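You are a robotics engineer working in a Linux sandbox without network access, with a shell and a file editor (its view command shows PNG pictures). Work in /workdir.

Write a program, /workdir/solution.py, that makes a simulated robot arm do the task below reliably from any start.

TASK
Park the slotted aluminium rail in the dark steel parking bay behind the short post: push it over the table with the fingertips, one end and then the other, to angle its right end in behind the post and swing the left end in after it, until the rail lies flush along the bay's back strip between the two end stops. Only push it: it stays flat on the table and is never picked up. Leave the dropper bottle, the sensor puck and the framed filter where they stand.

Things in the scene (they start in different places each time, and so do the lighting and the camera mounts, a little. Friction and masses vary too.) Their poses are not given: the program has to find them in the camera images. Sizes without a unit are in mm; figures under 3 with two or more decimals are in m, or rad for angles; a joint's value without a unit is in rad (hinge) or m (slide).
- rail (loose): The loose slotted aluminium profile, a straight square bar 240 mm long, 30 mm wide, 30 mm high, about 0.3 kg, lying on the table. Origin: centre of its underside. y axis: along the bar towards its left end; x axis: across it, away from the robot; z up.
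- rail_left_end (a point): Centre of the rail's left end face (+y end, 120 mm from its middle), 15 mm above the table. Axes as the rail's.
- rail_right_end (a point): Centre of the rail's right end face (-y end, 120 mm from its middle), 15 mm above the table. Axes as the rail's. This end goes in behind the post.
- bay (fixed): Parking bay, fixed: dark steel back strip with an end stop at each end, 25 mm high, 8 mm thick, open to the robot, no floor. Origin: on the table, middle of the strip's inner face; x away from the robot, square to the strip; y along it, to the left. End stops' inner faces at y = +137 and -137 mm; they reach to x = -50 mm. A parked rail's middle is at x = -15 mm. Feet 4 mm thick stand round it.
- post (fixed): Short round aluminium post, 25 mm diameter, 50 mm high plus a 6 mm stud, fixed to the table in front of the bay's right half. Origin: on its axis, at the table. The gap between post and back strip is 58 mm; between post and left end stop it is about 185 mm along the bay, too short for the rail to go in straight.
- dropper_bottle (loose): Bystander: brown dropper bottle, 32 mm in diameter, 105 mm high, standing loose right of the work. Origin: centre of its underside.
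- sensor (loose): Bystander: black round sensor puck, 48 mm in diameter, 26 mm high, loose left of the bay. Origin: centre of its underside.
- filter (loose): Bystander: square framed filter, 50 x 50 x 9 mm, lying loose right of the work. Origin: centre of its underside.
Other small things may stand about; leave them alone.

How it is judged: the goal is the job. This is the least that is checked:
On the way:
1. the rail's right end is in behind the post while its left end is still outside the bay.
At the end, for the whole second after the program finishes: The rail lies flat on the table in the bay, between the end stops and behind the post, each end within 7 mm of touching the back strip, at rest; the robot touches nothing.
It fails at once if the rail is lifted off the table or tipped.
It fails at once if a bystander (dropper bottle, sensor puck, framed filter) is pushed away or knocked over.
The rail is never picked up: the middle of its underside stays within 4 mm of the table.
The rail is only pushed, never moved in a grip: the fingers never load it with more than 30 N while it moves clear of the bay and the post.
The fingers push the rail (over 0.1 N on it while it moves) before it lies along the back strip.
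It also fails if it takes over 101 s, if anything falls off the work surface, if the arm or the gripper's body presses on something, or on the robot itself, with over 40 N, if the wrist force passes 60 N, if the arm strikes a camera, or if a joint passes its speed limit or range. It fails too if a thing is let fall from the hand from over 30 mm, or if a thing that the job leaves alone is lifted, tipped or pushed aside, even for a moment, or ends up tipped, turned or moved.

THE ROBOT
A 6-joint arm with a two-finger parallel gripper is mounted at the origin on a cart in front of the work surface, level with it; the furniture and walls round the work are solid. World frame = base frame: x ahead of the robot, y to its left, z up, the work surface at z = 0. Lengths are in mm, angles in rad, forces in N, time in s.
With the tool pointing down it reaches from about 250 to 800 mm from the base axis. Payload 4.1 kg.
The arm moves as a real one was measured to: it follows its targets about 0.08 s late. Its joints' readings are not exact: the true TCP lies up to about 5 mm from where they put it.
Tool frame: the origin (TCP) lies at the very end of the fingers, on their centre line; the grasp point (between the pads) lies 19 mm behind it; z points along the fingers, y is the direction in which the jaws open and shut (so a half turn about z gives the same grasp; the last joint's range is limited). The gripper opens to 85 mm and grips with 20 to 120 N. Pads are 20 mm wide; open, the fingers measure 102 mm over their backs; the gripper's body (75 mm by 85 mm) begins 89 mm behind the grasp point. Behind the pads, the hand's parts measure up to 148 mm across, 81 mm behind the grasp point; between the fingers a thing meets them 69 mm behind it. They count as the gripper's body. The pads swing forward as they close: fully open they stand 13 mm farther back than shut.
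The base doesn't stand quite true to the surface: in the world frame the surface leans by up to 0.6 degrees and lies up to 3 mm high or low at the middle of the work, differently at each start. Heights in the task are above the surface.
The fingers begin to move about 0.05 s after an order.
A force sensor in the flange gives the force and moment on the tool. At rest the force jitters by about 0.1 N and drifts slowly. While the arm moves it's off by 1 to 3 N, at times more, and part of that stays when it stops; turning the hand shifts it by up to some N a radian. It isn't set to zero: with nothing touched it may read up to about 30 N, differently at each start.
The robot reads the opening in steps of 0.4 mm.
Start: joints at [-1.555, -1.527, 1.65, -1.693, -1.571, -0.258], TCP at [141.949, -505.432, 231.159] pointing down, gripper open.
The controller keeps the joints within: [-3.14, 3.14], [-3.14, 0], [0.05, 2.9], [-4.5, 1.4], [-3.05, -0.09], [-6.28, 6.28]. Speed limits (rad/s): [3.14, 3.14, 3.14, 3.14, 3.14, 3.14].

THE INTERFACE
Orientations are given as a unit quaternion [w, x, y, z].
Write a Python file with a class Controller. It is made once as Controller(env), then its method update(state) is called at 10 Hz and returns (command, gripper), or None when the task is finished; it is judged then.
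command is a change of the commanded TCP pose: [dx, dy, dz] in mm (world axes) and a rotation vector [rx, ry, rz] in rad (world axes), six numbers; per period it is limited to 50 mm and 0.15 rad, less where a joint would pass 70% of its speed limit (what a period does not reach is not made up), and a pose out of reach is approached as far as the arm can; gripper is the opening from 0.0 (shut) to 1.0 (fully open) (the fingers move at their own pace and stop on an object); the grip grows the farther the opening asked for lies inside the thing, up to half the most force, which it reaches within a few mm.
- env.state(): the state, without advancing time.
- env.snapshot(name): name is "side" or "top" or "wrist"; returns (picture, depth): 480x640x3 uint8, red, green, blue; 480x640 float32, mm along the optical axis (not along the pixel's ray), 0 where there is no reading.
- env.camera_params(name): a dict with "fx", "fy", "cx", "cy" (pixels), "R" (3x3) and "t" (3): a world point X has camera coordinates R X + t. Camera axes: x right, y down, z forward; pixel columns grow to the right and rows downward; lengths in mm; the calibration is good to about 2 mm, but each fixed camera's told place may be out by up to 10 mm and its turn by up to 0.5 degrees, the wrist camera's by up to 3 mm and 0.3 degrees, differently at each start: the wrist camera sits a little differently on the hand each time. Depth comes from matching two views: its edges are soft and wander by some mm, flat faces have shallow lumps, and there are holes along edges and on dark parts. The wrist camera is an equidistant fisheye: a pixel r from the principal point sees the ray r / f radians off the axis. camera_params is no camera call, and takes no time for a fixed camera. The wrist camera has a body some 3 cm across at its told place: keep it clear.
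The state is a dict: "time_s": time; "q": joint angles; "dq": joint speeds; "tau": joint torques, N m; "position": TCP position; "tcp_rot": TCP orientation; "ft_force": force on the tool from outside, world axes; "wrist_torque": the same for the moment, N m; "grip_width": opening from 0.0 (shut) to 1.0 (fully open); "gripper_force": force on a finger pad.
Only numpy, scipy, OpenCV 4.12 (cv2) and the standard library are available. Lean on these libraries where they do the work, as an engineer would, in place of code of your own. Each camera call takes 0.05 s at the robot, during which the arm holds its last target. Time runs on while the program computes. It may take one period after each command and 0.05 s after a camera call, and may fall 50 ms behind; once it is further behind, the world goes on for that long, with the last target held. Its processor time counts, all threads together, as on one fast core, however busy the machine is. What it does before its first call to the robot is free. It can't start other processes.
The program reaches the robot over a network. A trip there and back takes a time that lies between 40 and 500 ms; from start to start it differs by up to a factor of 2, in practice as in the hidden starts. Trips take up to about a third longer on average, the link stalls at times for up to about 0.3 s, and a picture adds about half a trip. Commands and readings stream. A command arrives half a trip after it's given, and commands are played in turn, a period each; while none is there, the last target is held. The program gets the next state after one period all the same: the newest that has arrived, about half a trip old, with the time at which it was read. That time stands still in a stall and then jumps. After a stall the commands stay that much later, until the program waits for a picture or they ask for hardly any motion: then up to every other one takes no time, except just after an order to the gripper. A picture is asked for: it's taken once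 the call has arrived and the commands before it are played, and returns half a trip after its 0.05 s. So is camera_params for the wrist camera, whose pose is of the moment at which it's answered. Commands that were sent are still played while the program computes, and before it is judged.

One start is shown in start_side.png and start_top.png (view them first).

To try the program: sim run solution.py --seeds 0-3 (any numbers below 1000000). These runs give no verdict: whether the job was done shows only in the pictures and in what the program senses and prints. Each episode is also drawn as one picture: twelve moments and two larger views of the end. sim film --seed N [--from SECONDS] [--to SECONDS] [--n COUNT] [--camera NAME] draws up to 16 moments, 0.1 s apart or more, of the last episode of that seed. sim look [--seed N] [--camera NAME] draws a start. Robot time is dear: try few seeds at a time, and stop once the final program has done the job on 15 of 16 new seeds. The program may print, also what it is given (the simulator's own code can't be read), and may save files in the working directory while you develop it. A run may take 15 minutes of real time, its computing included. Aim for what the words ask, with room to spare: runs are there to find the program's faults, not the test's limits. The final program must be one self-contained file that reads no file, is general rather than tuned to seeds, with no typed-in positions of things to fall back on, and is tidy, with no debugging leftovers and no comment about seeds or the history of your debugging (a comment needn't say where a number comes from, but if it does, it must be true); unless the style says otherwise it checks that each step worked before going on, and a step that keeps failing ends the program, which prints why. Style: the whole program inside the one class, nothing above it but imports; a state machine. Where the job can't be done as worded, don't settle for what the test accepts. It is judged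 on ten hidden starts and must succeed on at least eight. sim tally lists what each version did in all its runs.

View /workdir/start_side.png

View /workdir/start_top.png

```bash
cd /workdir; ls -la; sim --help; sim run --help; sim look --help; sim film --help; nproc; python3 -c "import matplotlib; print('mpl')"
```

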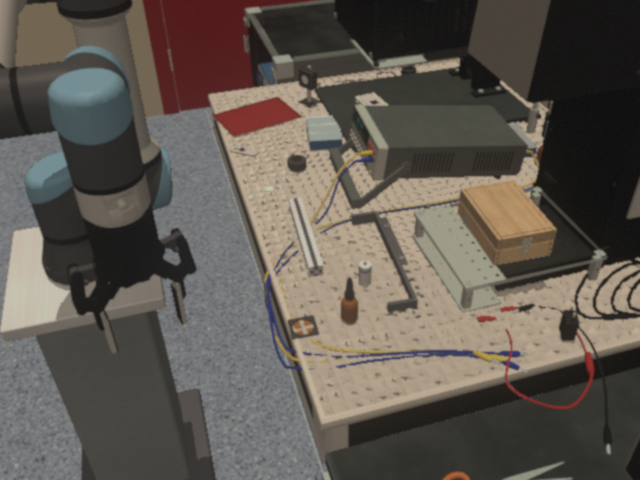

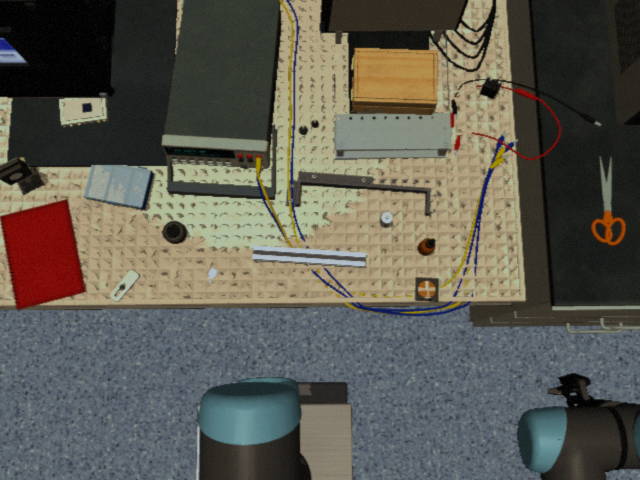

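```text
total 908
drwxr-xr-x  3 agent agent   4096 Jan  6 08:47 .
drwxr-xr-x 23 root  root    4096 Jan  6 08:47 ..
drwxr-xr-x  2 agent agent   4096 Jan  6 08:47 pics
-rw-r--r--  1 agent agent 390146 Jan  1  1970 start_side.png
-rw-r--r--  1 agent agent 523280 Jan  1  1970 start_top.png
usage: sim [-h] {run,look,film,tally} ...

positional arguments:
  {run,look,film,tally}

options:
  -h, --help            show this help message and exit
usage: sim run [-h] [--seeds SEEDS] [--film] program

positional arguments:
  program

options:
  -h, --help     show this help message and exit
  --seeds SEEDS
  --film
usage: sim look [-h] [--seed SEED] [--camera CAMERA]

options:
  -h, --help       show this help message and exit
  --seed SEED
  --camera CAMERA
usage: sim film [-h] [--seed SEED] [--from START] [--to STOP] [--n N]
                [--camera CAMERA]

options:
  -h, --help       show this help message and exit
  --seed SEED
  --from START
  --to STOP
  --n N
  --camera CAMERA
4
Traceback (most recent call last):
  File "<string>", line 1, in <module>
    import matplotlib; print('mpl')
    ^^^^^^^^^^^^^^^^^
ModuleNotFoundError: No module named 'matplotlib'
```

```bash
cd /workdir; mkdir -p d; cat > grab.py <<'E'
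import numpy as np, pickle, time
class Controller:
    def __init__(s, env): s.env=env
    def update(s, st):
        e=s.env; D={'st':st}
        for n in ['top','side','wrist']:
            t0=e.state()['time_s']
            D[n]=e.snapshot(n)+(e.camera_params(n),)
            print(n,e.state()['time_s']-t0,D[n][2])
        print(st)
        pickle.dump(D,open('d/g%d.pkl'%int(time.time()*1000%1e9),'wb'))
        return None
E
sim run grab.py --seeds 0-5; ls d pics
```

```text
seed 0: ran (2.13 s)
  peaks (forces smoothed over 0.04 s; joint_speed as a share of its limit): {'wrist_N': 0.02, 'joint_speed': 0.0}
  printed:
    top 0.1583 {'fx': 636.8913778935581, 'fy': 636.8913778935581, 'cx': 323.82636727448903, 'cy': 244.64242492022845, 'R': array([[-2.39393145e-04, -9.99993428e-01, -3.61744373e-03],
           [-9.85798672e-01,  8.43473971e-04, -1.67929353e-01],
           [ 1.67931300e-01,  3.52587009e-03, -9.85792395e-01]]), 't': array([ -73.74924295,  500.23044416, 1278.37031892])}
    side 0.2167 {'fx': 650.9993449274292, 'fy': 650.9993449274292, 'cx': 329.99513869272175, 'cy': 231.09595170044068, 'R': array([[ 0.96457561, -0.26270118, -0.02412414],
           [-0.17712645, -0.57715879, -0.79719129],
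           [ 0.19549963,  0.7732243 , -0.60324462]]), 't': array([-484.08635493,   64.09247071, 1372.32560456])}
    wrist 0.39170000000000005 {'fx': 371.64829954431775, 'fy': 371.64829954431775, 'cx': 318.94237773278104, 'cy': 237.12134400674145, 'R': array([[-9.62472617e-01, -2.71378706e-01,  2.42391203e-04],
           [-2.64711191e-01,  9.39021612e-01,  2.19468442e-01],
           [-5.97866724e-02,  2.11168202e-01, -9.75619569e-01]]), 't': array([  5.63031039, 483.63309306, 537.91518014])}
    {'time_s': 0.0, 'q': array([-1.555104, -1.527096,  1.649604, -1.6932  , -1.5708  , -0.258108]), 'dq': array([ 1.94991754e-03, -1.16239804e-03, -3.64837466e-03, -1.62823553e-03,
           -3.33952094e-03, -4.78067506e-05]), 'tau': array([-7.91143560e-02, -2.46238737e+01, -2.29814409e+01, -2.52481546e+00,
           -3.26233351e-03,  1.39413994e-03]), 'position': array([ 141.94741345, -505.43144394,  231.15471583]), 'tcp_rot': array([-3.99421794e-05,  7.96991889e-01, -6.03990005e-01, -3.36008251e-05]), 'ft_force': array([  7.47122249,  14.39018318, -24.10550123]), 'wrist_torque': array([ 0.49318299, -0.02516734,  0.13931702]), 'gripper_force': 0.0, 'grip_width': 0.9994730679156908}
seed 1: ran (2.08 s)
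  peaks (forces smoothed over 0.04 s; joint_speed as a share of its limit): {'wrist_N': 0.02, 'joint_speed': 0.0}
  printed:
    top 0.1583 {'fx': 636.8913778935581, 'fy': 636.8913778935581, 'cx': 323.82636727448903, 'cy': 244.64242492022845, 'R': array([[-0.01896175, -0.99981819,  0.00201155],
           [-0.99052772,  0.01851182, -0.13605933],
           [ 0.13599736, -0.00457241, -0.99069865]]), 't': array([ -76.93264482,  464.50869975, 1283.67032543])}
    side 0.2167 {'fx': 650.9993449274292, 'fy': 650.9993449274292, 'cx': 329.99513869272175, 'cy': 231.09595170044068, 'R': array([[ 0.96897132, -0.24651338, -0.01804817],
           [-0.17017345, -0.61237819, -0.77203235],
           [ 0.179264  ,  0.75114852, -0.63532693]]), 't': array([-492.85632358,   33.29387051, 1384.91451329])}
    wrist 0.35 {'fx': 371.64829954431775, 'fy': 371.64829954431775, 'cx': 318.94237773278104, 'cy': 237.12134400674145, 'R': array([[-9.62472643e-01, -2.71378614e-01,  2.42417573e-04],
           [-2.64711099e-01,  9.39021648e-01,  2.19468399e-01],
           [-5.97866655e-02,  2.11168160e-01, -9.75619579e-01]]), 't': array([  5.63343491, 483.63383006, 537.91369391])}
    {'time_s': 0.0, 'q': array([-1.555104, -1.527096,  1.649604, -1.6932  , -1.5708  , -0.258096]), 'dq': array([-0.00139099,  0.00066543, -0.00284692, -0.0004141 ,  0.00454567,
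            0.00307742]), 'tau': array([ 2.22676910e-01, -2.48741867e+01, -2.29537749e+01, -2.51399685e+00,
            1.43145200e-02,  3.28778868e-03]), 'position': array([ 141.94741345, -505.43144394,  231.15471583]), 'tcp_rot': array([-3.99419778e-05,  7.96988265e-01, -6.03994787e-01, -3.36010647e-05]), 'ft_force': array([  2.15136116, -13.69684005,  -6.21534288]), 'wrist_torque': array([ 0.04690307, -0.00474091,  0.04776922]), 'gripper_force': 0.0, 'grip_width': 0.9994730679156908}
seed 2: ran (2.15 s, 0.05 s of it while the program computed)
  peaks (forces smoothed over 0.04 s; joint_speed as a share of its limit): {'wrist_N': 0.02, 'joint_speed': 0.0}
  printed:
    top 0.2333 {'fx': 636.8913778935581, 'fy': 636.8913778935581, 'cx': 323.82636727448903, 'cy': 244.64242492022845, 'R': array([[-0.02968562, -0.99943634, -0.01567713],
           [-0.98543224,  0.03189004, -0.16705186],
           [ 0.16745764,  0.01048971, -0.98582347]]), 't': array([ -70.09783768,  487.93473971, 1303.87597509])}
    side 0.2 {'fx': 650.9993449274292, 'fy': 650.9993449274292, 'cx': 329.99513869272175, 'cy': 231.09595170044068, 'R': array([[ 0.9680362 , -0.25051545, -0.01216224],
           [-0.15834231, -0.5728177 , -0.80424349],
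           [ 0.19450867,  0.78046261, -0.59417547]]), 't': array([-502.27498768,   86.63146353, 1376.6246486 ])}
    wrist 0.31670000000000004 {'fx': 371.64829954431775, 'fy': 371.64829954431775, 'cx': 318.94237773278104, 'cy': 237.12134400674145, 'R': array([[-9.62472541e-01, -2.71378979e-01,  2.42368630e-04],
           [-2.64711460e-01,  9.39021531e-01,  2.19468464e-01],
           [-5.97867168e-02,  2.11168212e-01, -9.75619565e-01]]), 't': array([  5.63590012, 483.63456297, 537.91246405])}
    {'time_s': 0.0, 'q': array([-1.555092, -1.527096,  1.649604, -1.6932  , -1.5708  , -0.258096]), 'dq': array([-0.00122464, -0.00171676,  0.00264959,  0.0011029 ,  0.00231813,
           -0.0028278 ]), 'tau': array([-1.49596210e-01, -2.45758093e+01, -2.29870365e+01, -2.52696977e+00,
           -6.24660899e-03, -2.50990326e-03]), 'position': array([ 141.95347862, -505.42974053,  231.15471583]), 'tcp_rot': array([-3.99417762e-05,  7.96991889e-01, -6.03990005e-01, -3.36013044e-05]), 'ft_force': array([ -0.55833137,  -5.23722392, -20.68090363]), 'wrist_torque': array([ 0.09402468, -0.31481418,  0.0792368 ]), 'gripper_force': 0.0, 'grip_width': 0.9994730679156908}
seed 3: ran (1.92 s, 0.05 s of it while the program computed)
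  peaks (forces smoothed over 0.04 s; joint_speed as a share of its limit): {'wrist_N': 0.02, 'joint_speed': 0.0}
  printed:
    top 0.1667 {'fx': 636.8913778935581, 'fy': 636.8913778935581, 'cx': 323.82636727448903, 'cy': 244.64242492022845, 'R': array([[-0.01217861, -0.99991146, -0.00536219],
           [-0.98687097,  0.01288315, -0.16099599],
           [ 0.16105082,  0.00333109, -0.98694049]]), 't': array([ -83.40680086,  480.21907107, 1296.45546414])}
    side 0.17500000000000002 {'fx': 650.9993449274292, 'fy': 650.9993449274292, 'cx': 329.99513869272175, 'cy': 231.09595170044068, 'R': array([[ 0.96982268, -0.24138558,  0.03430697],
           [-0.12145779, -0.60033127, -0.79047477],
           [ 0.21140476,  0.76245352, -0.61153304]]), 't': array([-501.75056307,   30.28972064, 1370.23949504])}
    wrist 0.25 {'fx': 371.64829954431775, 'fy': 371.64829954431775, 'cx': 318.94237773278104, 'cy': 237.12134400674145, 'R': array([[-9.62472588e-01, -2.71378810e-01,  2.42356407e-04],
           [-2.64711285e-01,  9.39021530e-01,  2.19468681e-01],
           [-5.97867274e-02,  2.11168435e-01, -9.75619516e-01]]), 't': array([  5.63184365, 483.63426773, 537.91453742])}
    {'time_s': 0.0, 'q': array([-1.555104, -1.527096,  1.649604, -1.6932  , -1.5708  , -0.258096]), 'dq': array([-2.08548887e-03,  1.89216887e-03,  7.59052633e-05,  2.08352217e-03,
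           -7.59628163e-04, -2.00585842e-03]), 'tau': array([-2.87324753e-01, -2.47493809e+01, -2.29699001e+01, -2.51606724e+00,
           -1.83344958e-02, -5.56721201e-04]), 'position': array([ 141.94741345, -505.43144394,  231.15471583]), 'tcp_rot': array([-3.99419778e-05,  7.96988265e-01, -6.03994787e-01, -3.36010647e-05]), 'ft_force': array([ 6.78563633, -0.02820128,  0.63190177]), 'wrist_torque': array([-0.0166225 , -0.08539259,  0.06418659]), 'gripper_force': 0.0, 'grip_width': 0.9994730679156908}
seed 4: ran (1.91 s)
  peaks (forces smoothed over 0.04 s; joint_speed as a share of its limit): {'wrist_N': 0.02, 'joint_speed': 0.0}
  printed:
    top 0.125 {'fx': 636.8913778935581, 'fy': 636.8913778935581, 'cx': 323.82636727448903, 'cy': 244.64242492022845, 'R': array([[-0.03517363, -0.99936888,  0.0049657 ],
           [-0.9858101 ,  0.03387949, -0.16440995],
           [ 0.16413795, -0.01067814, -0.9863796 ]]), 't': array([ -76.98837353,  501.62754528, 1266.93362657])}
    side 0.18330000000000002 {'fx': 650.9993449274292, 'fy': 650.9993449274292, 'cx': 329.99513869272175, 'cy': 231.09595170044068, 'R': array([[ 0.96930384, -0.24569643,  0.00912894],
           [-0.14509002, -0.60158503, -0.7855217 ],
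           [ 0.19849171,  0.76008468, -0.61876678]]), 't': array([-503.27442275,   54.03324789, 1380.43679544])}
    wrist 0.26669999999999994 {'fx': 371.64829954431775, 'fy': 371.64829954431775, 'cx': 318.94237773278104, 'cy': 237.12134400674145, 'R': array([[-9.62472684e-01, -2.71378471e-01,  2.42628304e-04],
           [-2.64710921e-01,  9.39021724e-01,  2.19468289e-01],
           [-5.97868019e-02,  2.11168007e-01, -9.75619604e-01]]), 't': array([  5.63375797, 483.6334798 , 537.91347843])}
    {'time_s': 0.0, 'q': array([-1.555104, -1.527096,  1.649604, -1.6932  , -1.5708  , -0.258096]), 'dq': array([-0.00045323,  0.00119043, -0.00110381, -0.00222925, -0.00194256,
            0.00093482]), 'tau': array([ 1.82072175e-01, -2.49313097e+01, -2.29515283e+01, -2.51112765e+00,
            3.65062337e-03, -1.92261457e-03]), 'position': array([ 141.94741345, -505.43144394,  231.15471583]), 'tcp_rot': array([-3.99419778e-05,  7.96988265e-01, -6.03994787e-01, -3.36010647e-05]), 'ft_force': array([-16.88688063,  -1.41155046,  -5.10850738]), 'wrist_torque': array([-0.07865375,  0.46360196,  0.15456269]), 'gripper_force': 0.0, 'grip_width': 0.9994730679156908}
seed 5: ran (2.33 s, 0.15 s of it while the program computed)
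  peaks (forces smoothed over 0.04 s; joint_speed as a share of its limit): {'wrist_N': 0.03, 'joint_speed': 0.0}
  printed:
    top 0.1167 {'fx': 636.8913778935581, 'fy': 636.8913778935581, 'cx': 323.82636727448903, 'cy': 244.64242492022845, 'R': array([[-0.02234833, -0.99971996, -0.00778193],
           [-0.98412374,  0.02336921, -0.17593848],
           [ 0.17607107,  0.00372645, -0.9843704 ]]), 't': array([ -78.74057693,  489.23374384, 1293.45947532])}
    side 0.45829999999999993 {'fx': 650.9993449274292, 'fy': 650.9993449274292, 'cx': 329.99513869272175, 'cy': 231.09595170044068, 'R': array([[ 0.97354082, -0.22777153, -0.0183957 ],
           [-0.15025241, -0.57739397, -0.80252129],
           [ 0.17216994,  0.78405123, -0.59633982]]), 't': array([-478.37496706,   65.72825315, 1388.92484616])}
    wrist 0.3833000000000001 {'fx': 371.64829954431775, 'fy': 371.64829954431775, 'cx': 318.94237773278104, 'cy': 237.12134400674145, 'R': array([[-9.62472628e-01, -2.71378670e-01,  2.42441635e-04],
           [-2.64711147e-01,  9.39021633e-01,  2.19468404e-01],
           [-5.97867015e-02,  2.11168155e-01, -9.75619578e-01]]), 't': array([  5.63401553, 483.63437679, 537.91339969])}
    {'time_s': 0.0, 'q': array([-1.555104, -1.527096,  1.649604, -1.6932  , -1.5708  , -0.258108]), 'dq': array([ 0.00114322,  0.0040999 , -0.00197861, -0.00267187,  0.00086417,
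           -0.00017671]), 'tau': array([-1.29326279e-01, -2.45159051e+01, -2.29982538e+01, -2.52689700e+00,
           -7.07572213e-03,  1.74322197e-03]), 'position': array([ 141.94741345, -505.43144394,  231.15471583]), 'tcp_rot': array([-3.99421794e-05,  7.96991889e-01, -6.03990005e-01, -3.36008251e-05]), 'ft_force': array([  3.30562834, -16.9303478 ,  -3.30581483]), 'wrist_torque': array([-1.15926855, -0.12276843, -0.54512265]), 'gripper_force': 0.0, 'grip_width': 0.9994730679156908}
6 run
d:
g225345009.pkl
g225345100.pkl
g225345254.pkl
g225345342.pkl
g225358083.pkl
g225358634.pkl

pics:
```

```bash
cd /workdir; cat > v1.py <<'E'
import numpy as np,pickle,glob,cv2
rows=[]
for f in sorted(glob.glob('d/g*.pkl')):
    D=pickle.load(open(f,'rb')); im,d,c=D['top']
    v,u=np.mgrid[:480,:640]
    P=np.stack([(u-c['cx'])/c['fx']*d,(v-c['cy'])/c['fy']*d,d],-1)
    W=(P-c['t'])@c['R']
    # ortho
    xs=np.arange(780,330,-1.);ys=np.arange(280,-400,-1.)
    X,Y=np.meshgrid(xs,ys,indexing='ij')
    Q=np.stack([X,Y,0*X+15],-1)@c['R'].T+c['t']
    mu=(Q[...,0]/Q[...,2]*c['fx']+c['cx']).astype('f');mv=(Q[...,1]/Q[...,2]*c['fy']+c['cy']).astype('f')
    o=cv2.remap(im,mu,mv,cv2.INTER_CUBIC)[...,::-1]
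    h=cv2.applyColorMap(np.clip((W[...,2]+10)*3.5,0,255).astype('uint8'),cv2.COLORMAP_JET);h[d==0]=0
    rows.append(np.hstack([o,cv2.remap(h,mu,mv,cv2.INTER_NEAREST)]))
    print(-c['R'].T@c['t'])
cv2.imwrite('a.png',np.vstack(rows[:3]));cv2.imwrite('b.png',np.vstack(rows[3:]))
c=D['wrist'][2];from scipy.spatial.transform import Rotation as R
q=D['st']['tcp_rot'];T=R.from_quat(np.roll(q,-1)).as_matrix()
print(T, T.T@(-c['R'].T@c['t']-D['st']['position']), c['R']@T)
cv2.imwrite('w.png',D['wrist'][0][...,::-1])
E
python3 v1.py
```

View /workdir/a.png

View /workdir/b.png

View /workdir/w.png

```text
[ 264.10327232  -93.90475444 1356.39049679]
[ 260.4017327   -99.29586603 1365.8030034 ]
[ 278.43046244  -78.67805733 1343.94432968]
[ 284.07419458  -79.64808426 1335.08595342]
[ 251.96602938  -94.97154214 1358.70551449]
[ 283.8496543   -80.40617961 1332.53234032]
[[ 2.70380593e-01 -9.62753517e-01 -5.30981582e-06]
 [-9.62753512e-01 -2.70380592e-01  1.04256311e-04]
 [-1.01808801e-04 -2.30768394e-05 -9.99999995e-01]] [  64.88619384   -6.34965418 -187.50710012] [[ 1.03661623e-03  9.99999427e-01 -2.65810669e-04]
 [-9.75641502e-01  9.53055746e-04 -2.19368983e-01]
 [-2.19368604e-01  4.86737369e-04  9.75641932e-01]]
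```

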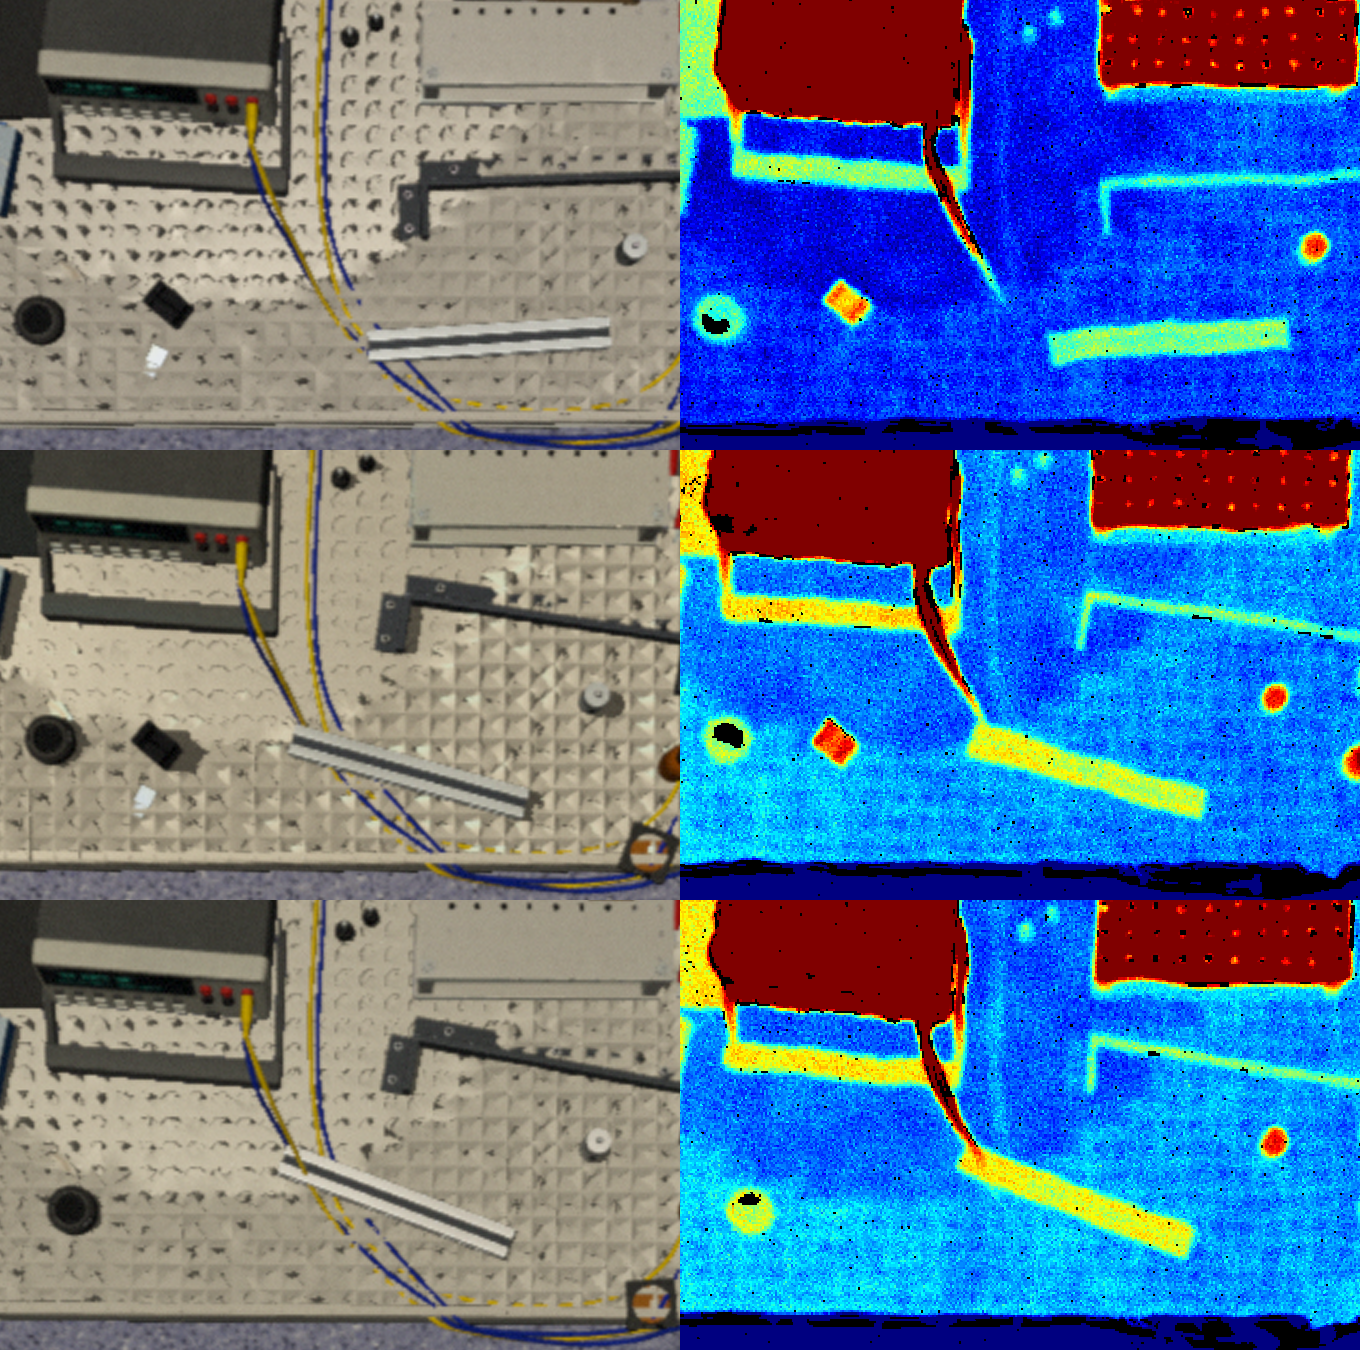

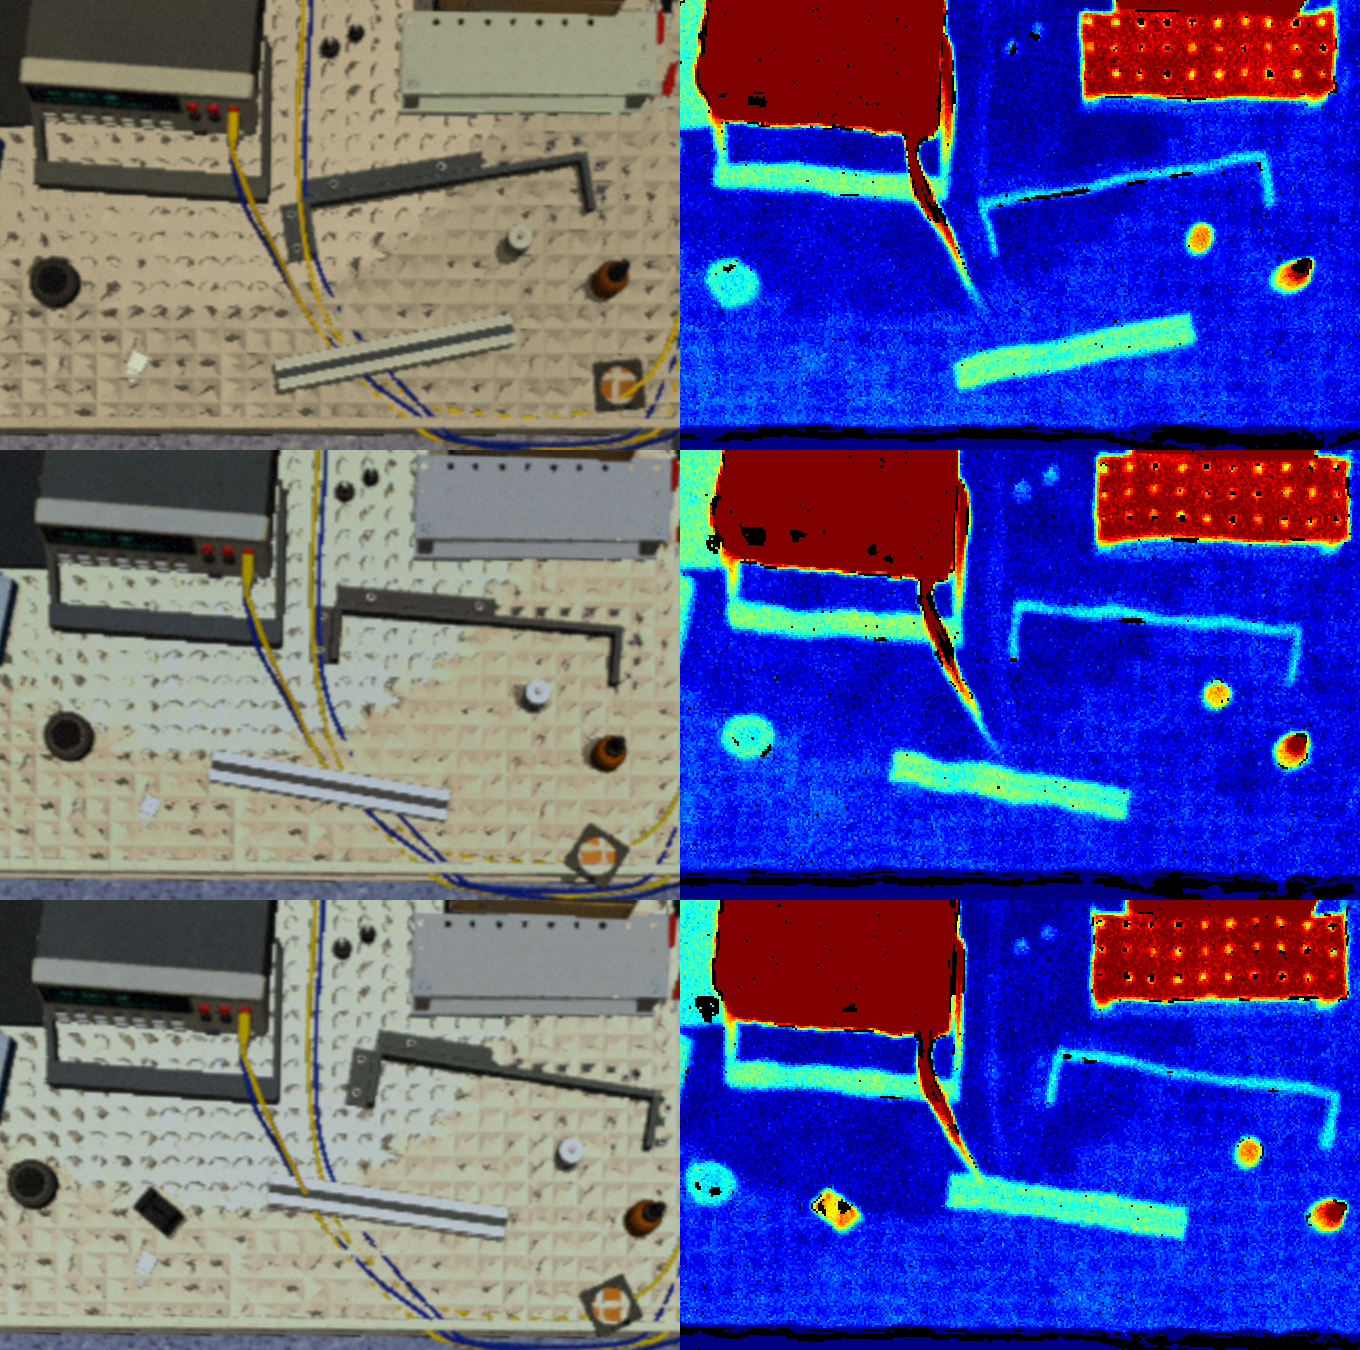

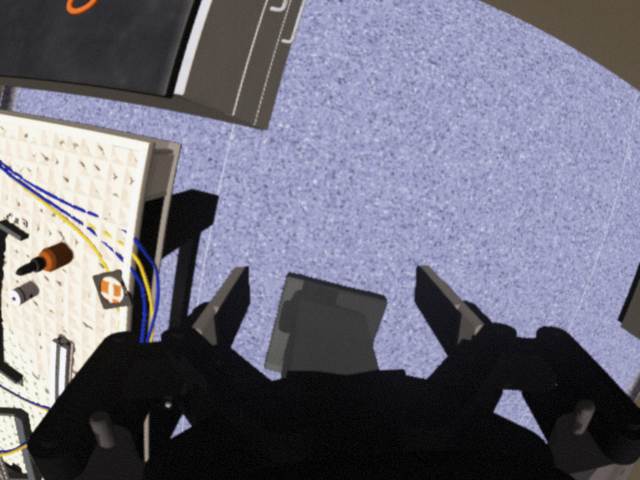

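```bash
cd /workdir; for s in 10 11 12 13 14 15 16 17 18 19 20 21 22 23 24 25; do sim look --seed $s --camera top; done | tail -3; ls pics
cat > t1.py <<'E'
import numpy as np,pickle,glob,cv2,time
def cloud(d,c):
    v,u=np.nonzero(d>0); z=d[v,u]
    P=np.stack([(u-c['cx'])/c['fx']*z,(v-c['cy'])/c['fy']*z,z],-1)
    return (P-c['t'])@c['R'],v,u
for f in sorted(glob.glob('d/g*.pkl')):
    D=pickle.load(open(f,'rb')); im,d,c=D['top']
    W,v,u=cloud(d,c)
    for nm,(x0,x1,y0,y1) in dict(psu=(680,780,20,200),plate=(700,780,-300,-150),far=(780,900,-400,300),handle=(590,620,50,200)).items():
        m=(W[:,0]>x0)&(W[:,0]<x1)&(W[:,1]>y0)&(W[:,1]<y1); print(nm,np.percentile(W[m,2],[50,99]).round(),end=' ')
    print()
E
python3 t1.py
```

```text
picture: /workdir/pics/look_14.png
picture: /workdir/pics/look_15.png
picture: /workdir/pics/look_16.png
look_1.png
look_10.png
look_11.png
look_12.png
look_13.png
look_14.png
look_15.png
look_16.png
look_2.png
look_3.png
look_4.png
look_5.png
look_6.png
look_7.png
look_8.png
look_9.png
psu [139. 148.] plate [135. 482.] far [125. 430.] handle [25. 34.] 
psu [149. 158.] plate [123. 478.] far [133. 478.] handle [30. 44.] 
psu [147. 157.] plate [138. 496.] far [132. 492.] handle [31. 43.] 
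psu [132. 142.] plate [121. 445.] far [112. 129.] handle [22. 31.] 
psu [134. 144.] plate [394. 490.] far [119. 450.] handle [22. 31.] 
psu [131. 141.] plate [402. 497.] far [114. 429.] handle [21. 31.]
```

```bash
cd /workdir; python3 -c "
import cv2,numpy as np
I=[cv2.imread('pics/look_%d.png'%i) for i in range(1,17)];print(I[0].shape)
I=[cv2.resize(i[110:340,130:510],None,fx=1.1,fy=1.1) for i in I]
cv2.imwrite('a.png',np.vstack([np.hstack(I[k:k+4]) for k in range(0,16,4)]))"
```

View /workdir/a.png

```text
(480, 640, 3)
```

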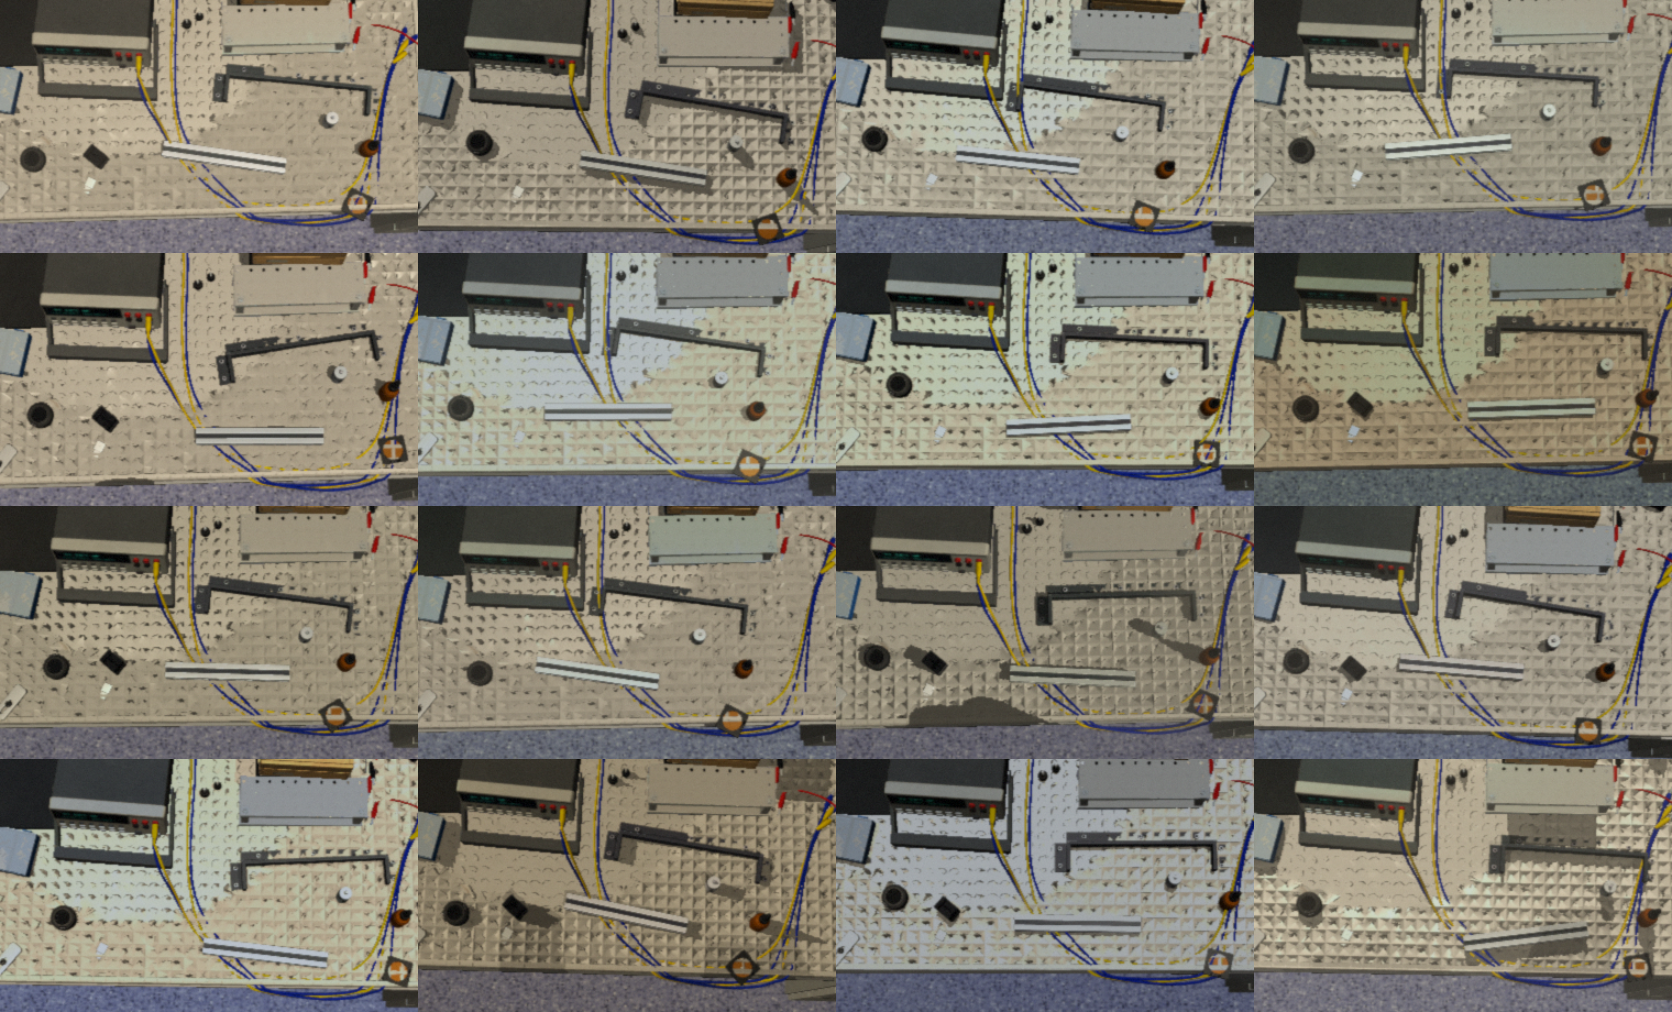

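```bash
cd /workdir; cat > base.py <<'E'
import numpy as np, cv2, pickle
from scipy.spatial.transform import Rotation
class B:
    CELL=2.0; AREA=(300,800,-450,450)
    @staticmethod
    def turn(a):
        return np.array([[np.cos(a),-np.sin(a)],[np.sin(a),np.cos(a)]])
    def cloud(s,d,c,fish):
        v,u=np.nonzero(d>0); z=d[v,u]
        a=(u-c['cx'])/c['fx'];b=(v-c['cy'])/c['fy']
        if fish:
            r=np.maximum(np.hypot(a,b),1e-9);k=np.tan(r)/r;a=a*k;b=b*k
        return (np.stack([a*z,b*z,z],-1)-c['t'])@c['R']
    def level(s,P):
        Q=P[np.abs(P[:,2])<25][::7]
        A=np.c_[Q[:,:2],np.ones(len(Q))];pl=np.array([0,0,np.median(Q[:,2])])
        for tol in (8,5,4,3):
            m=np.abs(Q[:,2]-A@pl)<tol;pl=np.linalg.lstsq(A[m],Q[m,2],rcond=None)[0]
        return pl
    def raster(s,P):
        x0,x1,y0,y1=s.AREA;sh=(int((x1-x0)/s.CELL),int((y1-y0)/s.CELL))
        ij=((P[:,:2]-(x0,y0))/s.CELL).astype(int);k=ij[:,0]*sh[1]+ij[:,1]
        n=np.bincount(k,minlength=sh[0]*sh[1]).reshape(sh).astype('f');h=np.bincount(k,P[:,2],sh[0]*sh[1]).reshape(sh).astype('f')
        n=cv2.GaussianBlur(n,(0,0),.8);h=cv2.GaussianBlur(h,(0,0),.8)
        return h/np.maximum(n,1e-3)
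    def search(s,img,fn,half):
        x0,_,y0,_=s.AREA
        g=np.stack(np.meshgrid(*[np.arange(-k,k+1,s.CELL) for k in half],indexing='ij'),-1)
        best=(-9,)
        for a in np.radians(np.arange(-32,33,2)):
            l=g@s.turn(a);k=fn(l[...,0],l[...,1]).astype('f')
            r=cv2.filter2D(img,-1,k,borderType=cv2.BORDER_CONSTANT)
            i,j=np.unravel_index(r.argmax(),r.shape)
            if r[i,j]>best[0]: best=(r[i,j],np.array([x0+(i+.5)*s.CELL,y0+(j+.5)*s.CELL,a]))
        return best
    def survey(s,d,c):
        P=s.cloud(d,c,False);x0,x1,y0,y1=s.AREA
        P=P[(P[:,0]>x0)&(P[:,0]<x1)&(P[:,1]>y0)&(P[:,1]<y1)&(P[:,2]>-30)]
        pl=s.level(P);P[:,2]-=P[:,:2]@pl[:2]+pl[2]
        H=s.raster(P);s.H=H
        def bay(x,y):
            wall=lambda m:((np.abs(x-4)<4+m)&(np.abs(y)<145+m))|((np.abs(np.abs(y)-141)<4+m)&(x>-50-m)&(x<8))
            r=np.hypot(x+70.5,y+60)
            k=wall(0)/wall(0).sum();o=wall(14)&~wall(6);k=k-o/o.sum()
            o=(r>22)&(r<30);return k+.5*((r<11)/(r<11).sum()-o/o.sum())
        def rail(x,y):
            b=lambda m:(np.abs(x)<15+m)&(np.abs(y)<120+m)
            o=b(14)&~b(2);return b(0)/b(0).sum()-o/o.sum()
        return s.search(np.clip(H/16,0,1),bay,(150,170)),s.search(((H>20)&(H<42)).astype('f'),rail,(100,146)),pl
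E
cat > t2.py <<'E'
from base import *
import glob,time
b=B()
for f in sorted(glob.glob('d/g*.pkl')):
    D=pickle.load(open(f,'rb')); im,d,c=D['top'];t=time.process_time()
    (sb,bay),(sr,rail),pl=b.survey(d,c)
    print(round(sb,2),bay.round(2),round(sr,2),rail.round(2),((rail[:2]-bay[:2])@b.turn(bay[2])).round(),np.degrees(rail[2]-bay[2]).round(),pl,time.process_time()-t)
E
python3 t2.py
cat > ex1.py <<'E'
import sys;sys.path.insert(0,'/workdir')
import time
exec(open('/workdir/base.py').read())
class Controller(B):
    def __init__(s,env): s.env=env;s.g=s.run();s.L=[]
    def update(s,st):
        s.st=st
        try: return next(s.g)
        except StopIteration:
            pickle.dump(s.L,open('/workdir/d/e%d.pkl'%(time.time()*1000%1e6),'wb'));return None
    def move(s,p,yaw,v=250):
        R=Rotation.from_euler('z',yaw)*Rotation.from_euler('x',np.pi)
        d=np.array(p)-s.p;r=(R*s.R.inv()).as_rotvec()
        n=int(max(np.linalg.norm(d)/v*15,np.linalg.norm(r)*15,3))
        for w in np.diff(.5-.5*np.cos(np.linspace(0,np.pi,n+1))): yield np.r_[d*w,r*w],0.
        s.p=np.array(p);s.R=R
        for i in range(6):
            yield np.zeros(6),0.
            print(round(s.st['time_s'],2),(s.st['position']-s.p).round(2),s.st['ft_force'].round(1),s.st['grip_width'],s.st['gripper_force'])
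    def snap(s):
        s.L.append((s.env.snapshot('wrist'),s.env.camera_params('wrist'),s.env.state(),s.bay,s.rail,s.env.snapshot('side')[0]))
    def run(s):
        s.p=s.st['position'];s.R=Rotation.from_quat(np.roll(s.st['tcp_rot'],-1))
        (_,bay),(_,rail),pl=s.survey(s.env.snapshot('top')[1],s.env.camera_params('top'));s.bay=bay;s.rail=rail
        W=lambda o,x,y,z:np.r_[o[:2]+s.turn(o[2])@[x,y],z]
        yield from s.move(W(bay,-130,40,200),bay[2]);s.snap()
        yield from s.move(W(bay,-110,40,100),bay[2]);s.snap()
        yield from s.move(W(rail,-40,-70,70),rail[2]);s.snap()
        yield from s.move(W(rail,-40,-70,15),rail[2],100);s.snap()
        yield from s.move(W(rail,20,-70,15),rail[2],50);s.snap()
        yield from s.move(W(rail,10,-70,15),rail[2],50)
        yield from s.move(W(rail,10,-70,70),rail[2]);s.snap()
        yield from s.move(W(rail,0,145,70),rail[2]+.25)
        yield from s.move(W(rail,0,145,15),rail[2]+.25,100);s.snap()
E
sim run ex1.py --seeds 0-1; ls pics d
```

```text
1.16 [ 5.99e+02 -2.87e+02  3.00e-02] 0.71 [ 4.41e+02 -2.11e+02  7.00e-02] [-155.   81.] 2.0 [-0.00544849 -0.00522416  4.99185628] 1.9552495090000002
1.26 [ 6.09e+02 -2.67e+02 -1.40e-01] 0.78 [ 4.57e+02 -1.27e+02 -2.80e-01] [-170.  117.] -8.0 [-6.18583713e-03  6.97033721e-03  1.33818649e+01] 1.7941880089999995
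1.21 [ 6.13e+02 -2.71e+02 -1.70e-01] 0.79 [ 4.79e+02 -1.13e+02 -3.50e-01] [-159.  132.] -10.0 [-1.29979716e-02  3.95518806e-03  1.78928013e+01] 1.798521934
1.25 [ 5.99e+02 -1.65e+02  1.70e-01] 0.77 [ 4.29e+02 -1.13e+02  1.70e-01] [-158.   81.] 0.0 [-2.08611865e-02  2.96644489e-03  1.04011610e+01] 1.8547255600000003
1.22 [ 6.11e+02 -1.97e+02 -7.00e-02] 0.78 [ 4.45e+02 -4.90e+01 -1.70e-01] [-176.  136.] -6.0 [-1.42274320e-02  6.35776487e-03  6.61131111e+00] 1.8170493700000012
1.25 [ 6.05e+02 -2.35e+02 -1.40e-01] 0.78 [ 4.75e+02 -1.05e+02 -1.40e-01] [-147.  111.] 0.0 [-2.16581847e-02 -2.04248879e-03  1.03038235e+01] 1.8076635559999996
seed 0: ran (21.06 s, 0.98 s of it while the program computed)
  peaks (forces smoothed over 0.04 s; joint_speed as a share of its limit): {'wrist_N': 2.94, 'joint_speed': 0.25}
  printed:
    3.94 [-1.68 -1.38  0.13] [ -1.   11.9 -24.8] 0.0 0.0
    4.06 [-0.1  -0.06 -0.01] [ -0.9  11.6 -24. ] 0.0 0.0
    4.16 [ 0.01  0.02 -0.01] [ -1.1  10.9 -24.1] 0.0 0.0
    4.25 [ 0.    0.01 -0.  ] [ -1.   11.5 -24.2] 0.0 0.0
    4.36 [0.   0.01 0.  ] [ -0.9  11.6 -24.3] 0.0 0.0
    4.45 [-0. -0.  0.] [ -1.   11.5 -24.2] 0.0 0.0
    5.7 [-1.91  0.47  7.9 ] [ -0.8  11.2 -25.8] 0.0 0.0
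    5.81 [-0.38  0.18  0.4 ] [ -0.6  11.9 -25.3] 0.0 0.0
    5.91 [-0.08  0.05 -0.16] [ -0.8  11.5 -24.2] 0.0 0.0
    6.0 [-0.    0.01 -0.04] [ -0.4  11.4 -23.9] 0.0 0.0
    6.09 [-0.    0.   -0.01] [ -0.6  11.2 -24.2] 0.0 0.0
    6.21 [ 0. -0.  0.] [ -0.9  11.4 -24.4] 0.0 0.0
    7.48 [ 5.97 -2.91  1.94] [ -0.8  13.3 -24.7] 0.0 0.0
    7.59 [ 0.3  -0.08  0.16] [ -0.2  12.7 -24.5] 0.0 0.0
    7.67 [0.01 0.01 0.09] [  0.4  12.5 -24.2] 0.0 0.0
    7.79 [ 0.   -0.    0.03] [  0.6  12.6 -24.6] 0.0 0.0
    7.87 [ 0.   -0.    0.01] [  0.5  12.4 -24.4] 0.0 0.0
    7.99 [ 0.   -0.    0.01] [  0.6  12.3 -24.4] 0.0 0.0
    9.45 [-0.12  0.08  2.52] [  0.1  12.4 -24.5] 0.0 0.0
    9.56 [-0.11  0.07  0.14] [  0.3  12.5 -24.3] 0.0 0.0
    9.64 [-0.05  0.03 -0.05] [  0.3  12.  -24. ] 0.0 0.0
    9.76 [-0.    0.   -0.01] [ -0.1  11.9 -23.9] 0.0 0.0
    9.86 [-0. -0. -0.] [ -0.5  12.1 -24.2] 0.0 0.0
    9.96 [ 0. -0.  0.] [  0.2  11.9 -23.9] 0.0 0.0
    12.42 [-0.5   0.19 -0.02] [ -0.9  12.7 -24.4] 0.0 0.19843304995447397
    12.52 [-0.07  0.03 -0.02] [ -0.1  12.7 -24.3] 0.0 0.2152026817202568
    12.62 [-0.03  0.02 -0.02] [ -0.3  12.7 -23.9] 0.0 0.21802968811243773
    12.72 [-0.03  0.02 -0.01] [ -0.5  12.9 -24.3] 0.0 0.21455266512930393
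    12.82 [-0.03  0.02 -0.01] [ -0.4  12.7 -24.3] 0.0 0.21254744846373796
    12.93 [-0.04  0.02 -0.01] [ -0.4  12.8 -24. ] 0.0 0.21189134800806642
    13.88 [ 2.93 -1.06 -0.03] [ -0.5  12.9 -24. ] 0.0 0.0
    13.99 [ 0.28 -0.1   0.04] [ -0.3  12.5 -23.7] 0.0 0.0
    14.07 [ 0.01 -0.01  0.03] [  0.3  12.5 -24.3] 0.0 0.0
    14.2 [ 0.   -0.    0.01] [  0.4  12.6 -24.3] 0.0 0.0
    14.3 [0.01 0.   0.  ] [  0.3  12.7 -24.2] 0.0 0.0
    14.39 [ 0. -0.  0.] [  0.1  12.6 -24.3] 0.0 0.0
    14.79 [  0.34  -0.24 -14.  ] [  0.2  11.9 -22.1] 0.0 0.0
    14.89 [ 0.54 -0.36 -0.97] [  0.1  12.  -22.2] 0.0 0.0
    14.97 [ 0.24 -0.15  0.28] [  0.   12.6 -24.4] 0.0 0.0
    15.09 [ 0.03 -0.02  0.07] [ -0.2  12.5 -24.2] 0.0 0.0
    15.19 [ 0.   -0.    0.01] [  0.   12.7 -24.3] 0.0 0.0
    15.3 [-0.  0.  0.] [  0.1  12.3 -24.4] 0.0 0.0
    17.18 [-2.16 -6.98  0.07] [ -1.   12.1 -24. ] 0.0 0.0
    17.26 [-0.59 -1.77  0.01] [ -1.1  10.7 -24.2] 0.0 0.0
    17.38 [-0.01  0.06 -0.01] [ -1.1  10.3 -24.4] 0.0 0.0
    17.48 [-0.    0.04 -0.01] [ -1.4  10.7 -24.3] 0.0 0.0
    17.56 [ 0.    0.01 -0.  ] [ -1.5  10.  -24.4] 0.0 0.0
    17.68 [ 0.  0. -0.] [ -1.3  10.  -24.6] 0.0 0.0
    18.57 [-0.09  0.01  4.54] [ -1.3  11.1 -24. ] 0.0 0.0
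    18.68 [-0.11  0.01  0.67] [ -1.   11.  -24.4] 0.0 0.0
    18.77 [-0.08  0.01 -0.06] [ -1.7  10.8 -24.3] 0.0 0.0
    18.87 [-0.01  0.   -0.03] [ -1.2  10.7 -24.1] 0.0 0.0
    18.97 [ 0.   -0.01 -0.  ] [ -1.7  11.  -24.2] 0.0 0.0
    19.07 [ 0.01 -0.    0.  ] [ -1.2  10.3 -24.2] 0.0 0.0
seed 1: ran (21.3 s, 1.07 s of it while the program computed)
  peaks (forces smoothed over 0.04 s; joint_speed as a share of its limit): {'wrist_N': 2.14, 'joint_speed': 0.24}
  printed:
    4.12 [-1.63 -1.77  0.16] [ 3.7 -6.5 -6.4] 0.0 0.0
    4.22 [-0.23 -0.21  0.01] [ 3.8 -6.3 -6.7] 0.0 0.0
    4.33 [ 0.01  0.03 -0.01] [ 3.3 -6.4 -6.4] 0.0 0.0
    4.42 [ 0.01  0.01 -0.  ] [ 3.6 -6.5 -6. ] 0.0 0.0
    4.53 [0. 0. 0.] [ 3.6 -6.1 -6.3] 0.0 0.0
    4.62 [0.   0.   0.01] [ 3.4 -6.5 -6.3] 0.0 0.0
    5.94 [-2.07 -0.19  9.  ] [ 3.6 -6.2 -8.2] 0.0 0.0
    6.05 [-0.43  0.11  0.69] [ 4.2 -6.2 -6.7] 0.0 0.0
    6.14 [-0.11  0.07 -0.16] [ 3.5 -6.1 -6.1] 0.0 0.0
    6.23 [-0.01  0.02 -0.05] [ 3.7 -6.  -6.4] 0.0 0.0
    6.35 [-0.    0.   -0.01] [ 3.4 -6.3 -6.5] 0.0 0.0
    6.43 [ 0.  0. -0.] [ 3.7 -5.6 -5.9] 0.0 0.0
    7.66 [9.42 5.12 3.4 ] [ 1.  -7.6 -6.6] 0.0 0.0
    7.75 [1.26 0.75 0.46] [ 2.4 -7.7 -6. ] 0.0 0.0
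    7.86 [-0.05 -0.07  0.03] [ 4.  -6.4 -6.2] 0.0 0.0
    7.96 [-0.02 -0.04  0.02] [ 3.8 -6.4 -6.5] 0.0 0.0
    8.06 [-0.   -0.01  0.01] [ 3.6 -6.1 -5.7] 0.0 0.0
    8.17 [ 0. -0.  0.] [ 3.9 -6.1 -6.1] 0.0 0.0
    9.66 [-0.11  0.09  2.52] [ 3.4 -6.6 -6.3] 0.0 0.0
    9.75 [-0.09  0.07  0.31] [ 3.5 -6.1 -5.8] 0.0 0.0
    9.86 [-0.03  0.03 -0.04] [ 3.2 -6.1 -5.9] 0.0 0.0
    9.96 [-0.    0.   -0.01] [ 3.2 -6.4 -5.7] 0.0 0.0
    10.06 [ 0. -0.  0.] [ 3.1 -6.3 -6.1] 0.0 0.0
    10.14 [ 0.01 -0.    0.01] [ 3.2 -6.5 -6. ] 0.0 0.0
    12.64 [-0.79 -0.12 -0.05] [ 2.8 -6.1 -6.3] 0.0 0.2531805596754566
    12.75 [-0.15  0.   -0.05] [ 2.6 -6.3 -6.4] 0.0 0.2619714478532842
    12.85 [-0.08  0.01 -0.06] [ 2.9 -5.9 -6.1] 0.0 0.2693645141152956
    12.96 [-0.08  0.01 -0.05] [ 2.7 -6.3 -6.4] 0.0 0.26253328627717565
    13.05 [-0.08  0.01 -0.05] [ 2.4 -6.3 -6.3] 0.0 0.25971731321988045
    13.15 [-0.09  0.01 -0.05] [ 2.4 -6.3 -6.5] 0.0 0.25909640033205505
    14.15 [ 2.5   0.46 -0.02] [ 4.  -6.3 -6.1] 0.0 0.0
    14.26 [0.21 0.02 0.03] [ 3.5 -6.6 -6. ] 0.0 0.0
    14.35 [-0.   -0.02  0.02] [ 3.8 -6.3 -6.1] 0.0 0.0
    14.45 [ 0.   -0.01  0.01] [ 3.2 -6.3 -6.1] 0.0 0.0
    14.55 [0. 0. 0.] [ 3.6 -6.2 -6.3] 0.0 0.0
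    14.66 [0. 0. 0.] [ 3.6 -6.1 -6.5] 0.0 0.0
    15.06 [  0.28  -0.21 -15.65] [ 4.3 -5.8 -4.2] 0.0 0.0
    15.15 [ 0.49 -0.33 -2.07] [ 3.4 -6.8 -4.3] 0.0 0.0
    15.23 [ 0.31 -0.21  0.27] [ 3.4 -6.  -6.2] 0.0 0.0
    15.35 [ 0.05 -0.04  0.09] [ 3.9 -6.1 -6.5] 0.0 0.0
    15.45 [0.01 0.   0.02] [ 3.9 -6.6 -6.6] 0.0 0.0
    15.53 [0.   0.   0.01] [ 3.8 -6.2 -6.8] 0.0 0.0
    17.43 [ 1.18 -5.01  0.06] [ 2.3 -4.2 -6.3] 0.0 0.0
    17.53 [ 0.14 -0.56  0.04] [ 3.  -4.6 -6.4] 0.0 0.0
    17.64 [-0.    0.05  0.02] [ 2.9 -5.2 -6.4] 0.0 0.0
    17.73 [0.   0.02 0.01] [ 2.8 -5.2 -6.1] 0.0 0.0
    17.82 [0.   0.   0.01] [ 2.8 -5.1 -6.4] 0.0 0.0
    17.93 [ 0. -0.  0.] [ 2.7 -4.7 -6.2] 0.0 0.0
    18.82 [-0.12  0.02  3.23] [ 3.1 -5.3 -6.3] 0.0 0.0
    18.93 [-0.1   0.02  0.45] [ 3.  -5.2 -6.1] 0.0 0.0
    19.02 [-0.06  0.01 -0.04] [ 2.6 -5.5 -5.6] 0.0 0.0
    19.13 [-0.01  0.   -0.01] [ 3.1 -5.4 -5.9] 0.0 0.0
    19.23 [ 0. -0.  0.] [ 2.9 -5.7 -6.1] 0.0 0.0
    19.32 [ 0. -0.  0.] [ 2.8 -5.6 -6.1] 0.0 0.0
seed 0 drawn, picture: /workdir/pics/film_8_0.png
seed 1 drawn, picture: /workdir/pics/film_8_1.png
2 run
d:
e622374.pkl
e623038.pkl
g225345009.pkl
g225345100.pkl
g225345254.pkl
g225345342.pkl
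g225358083.pkl
g225358634.pkl

pics:
film_8_0.png
film_8_1.png
look_1.png
look_10.png
look_11.png
look_12.png
look_13.png
look_14.png
look_15.png
look_16.png
look_2.png
look_3.png
look_4.png
look_5.png
look_6.png
look_7.png
look_8.png
look_9.png
```

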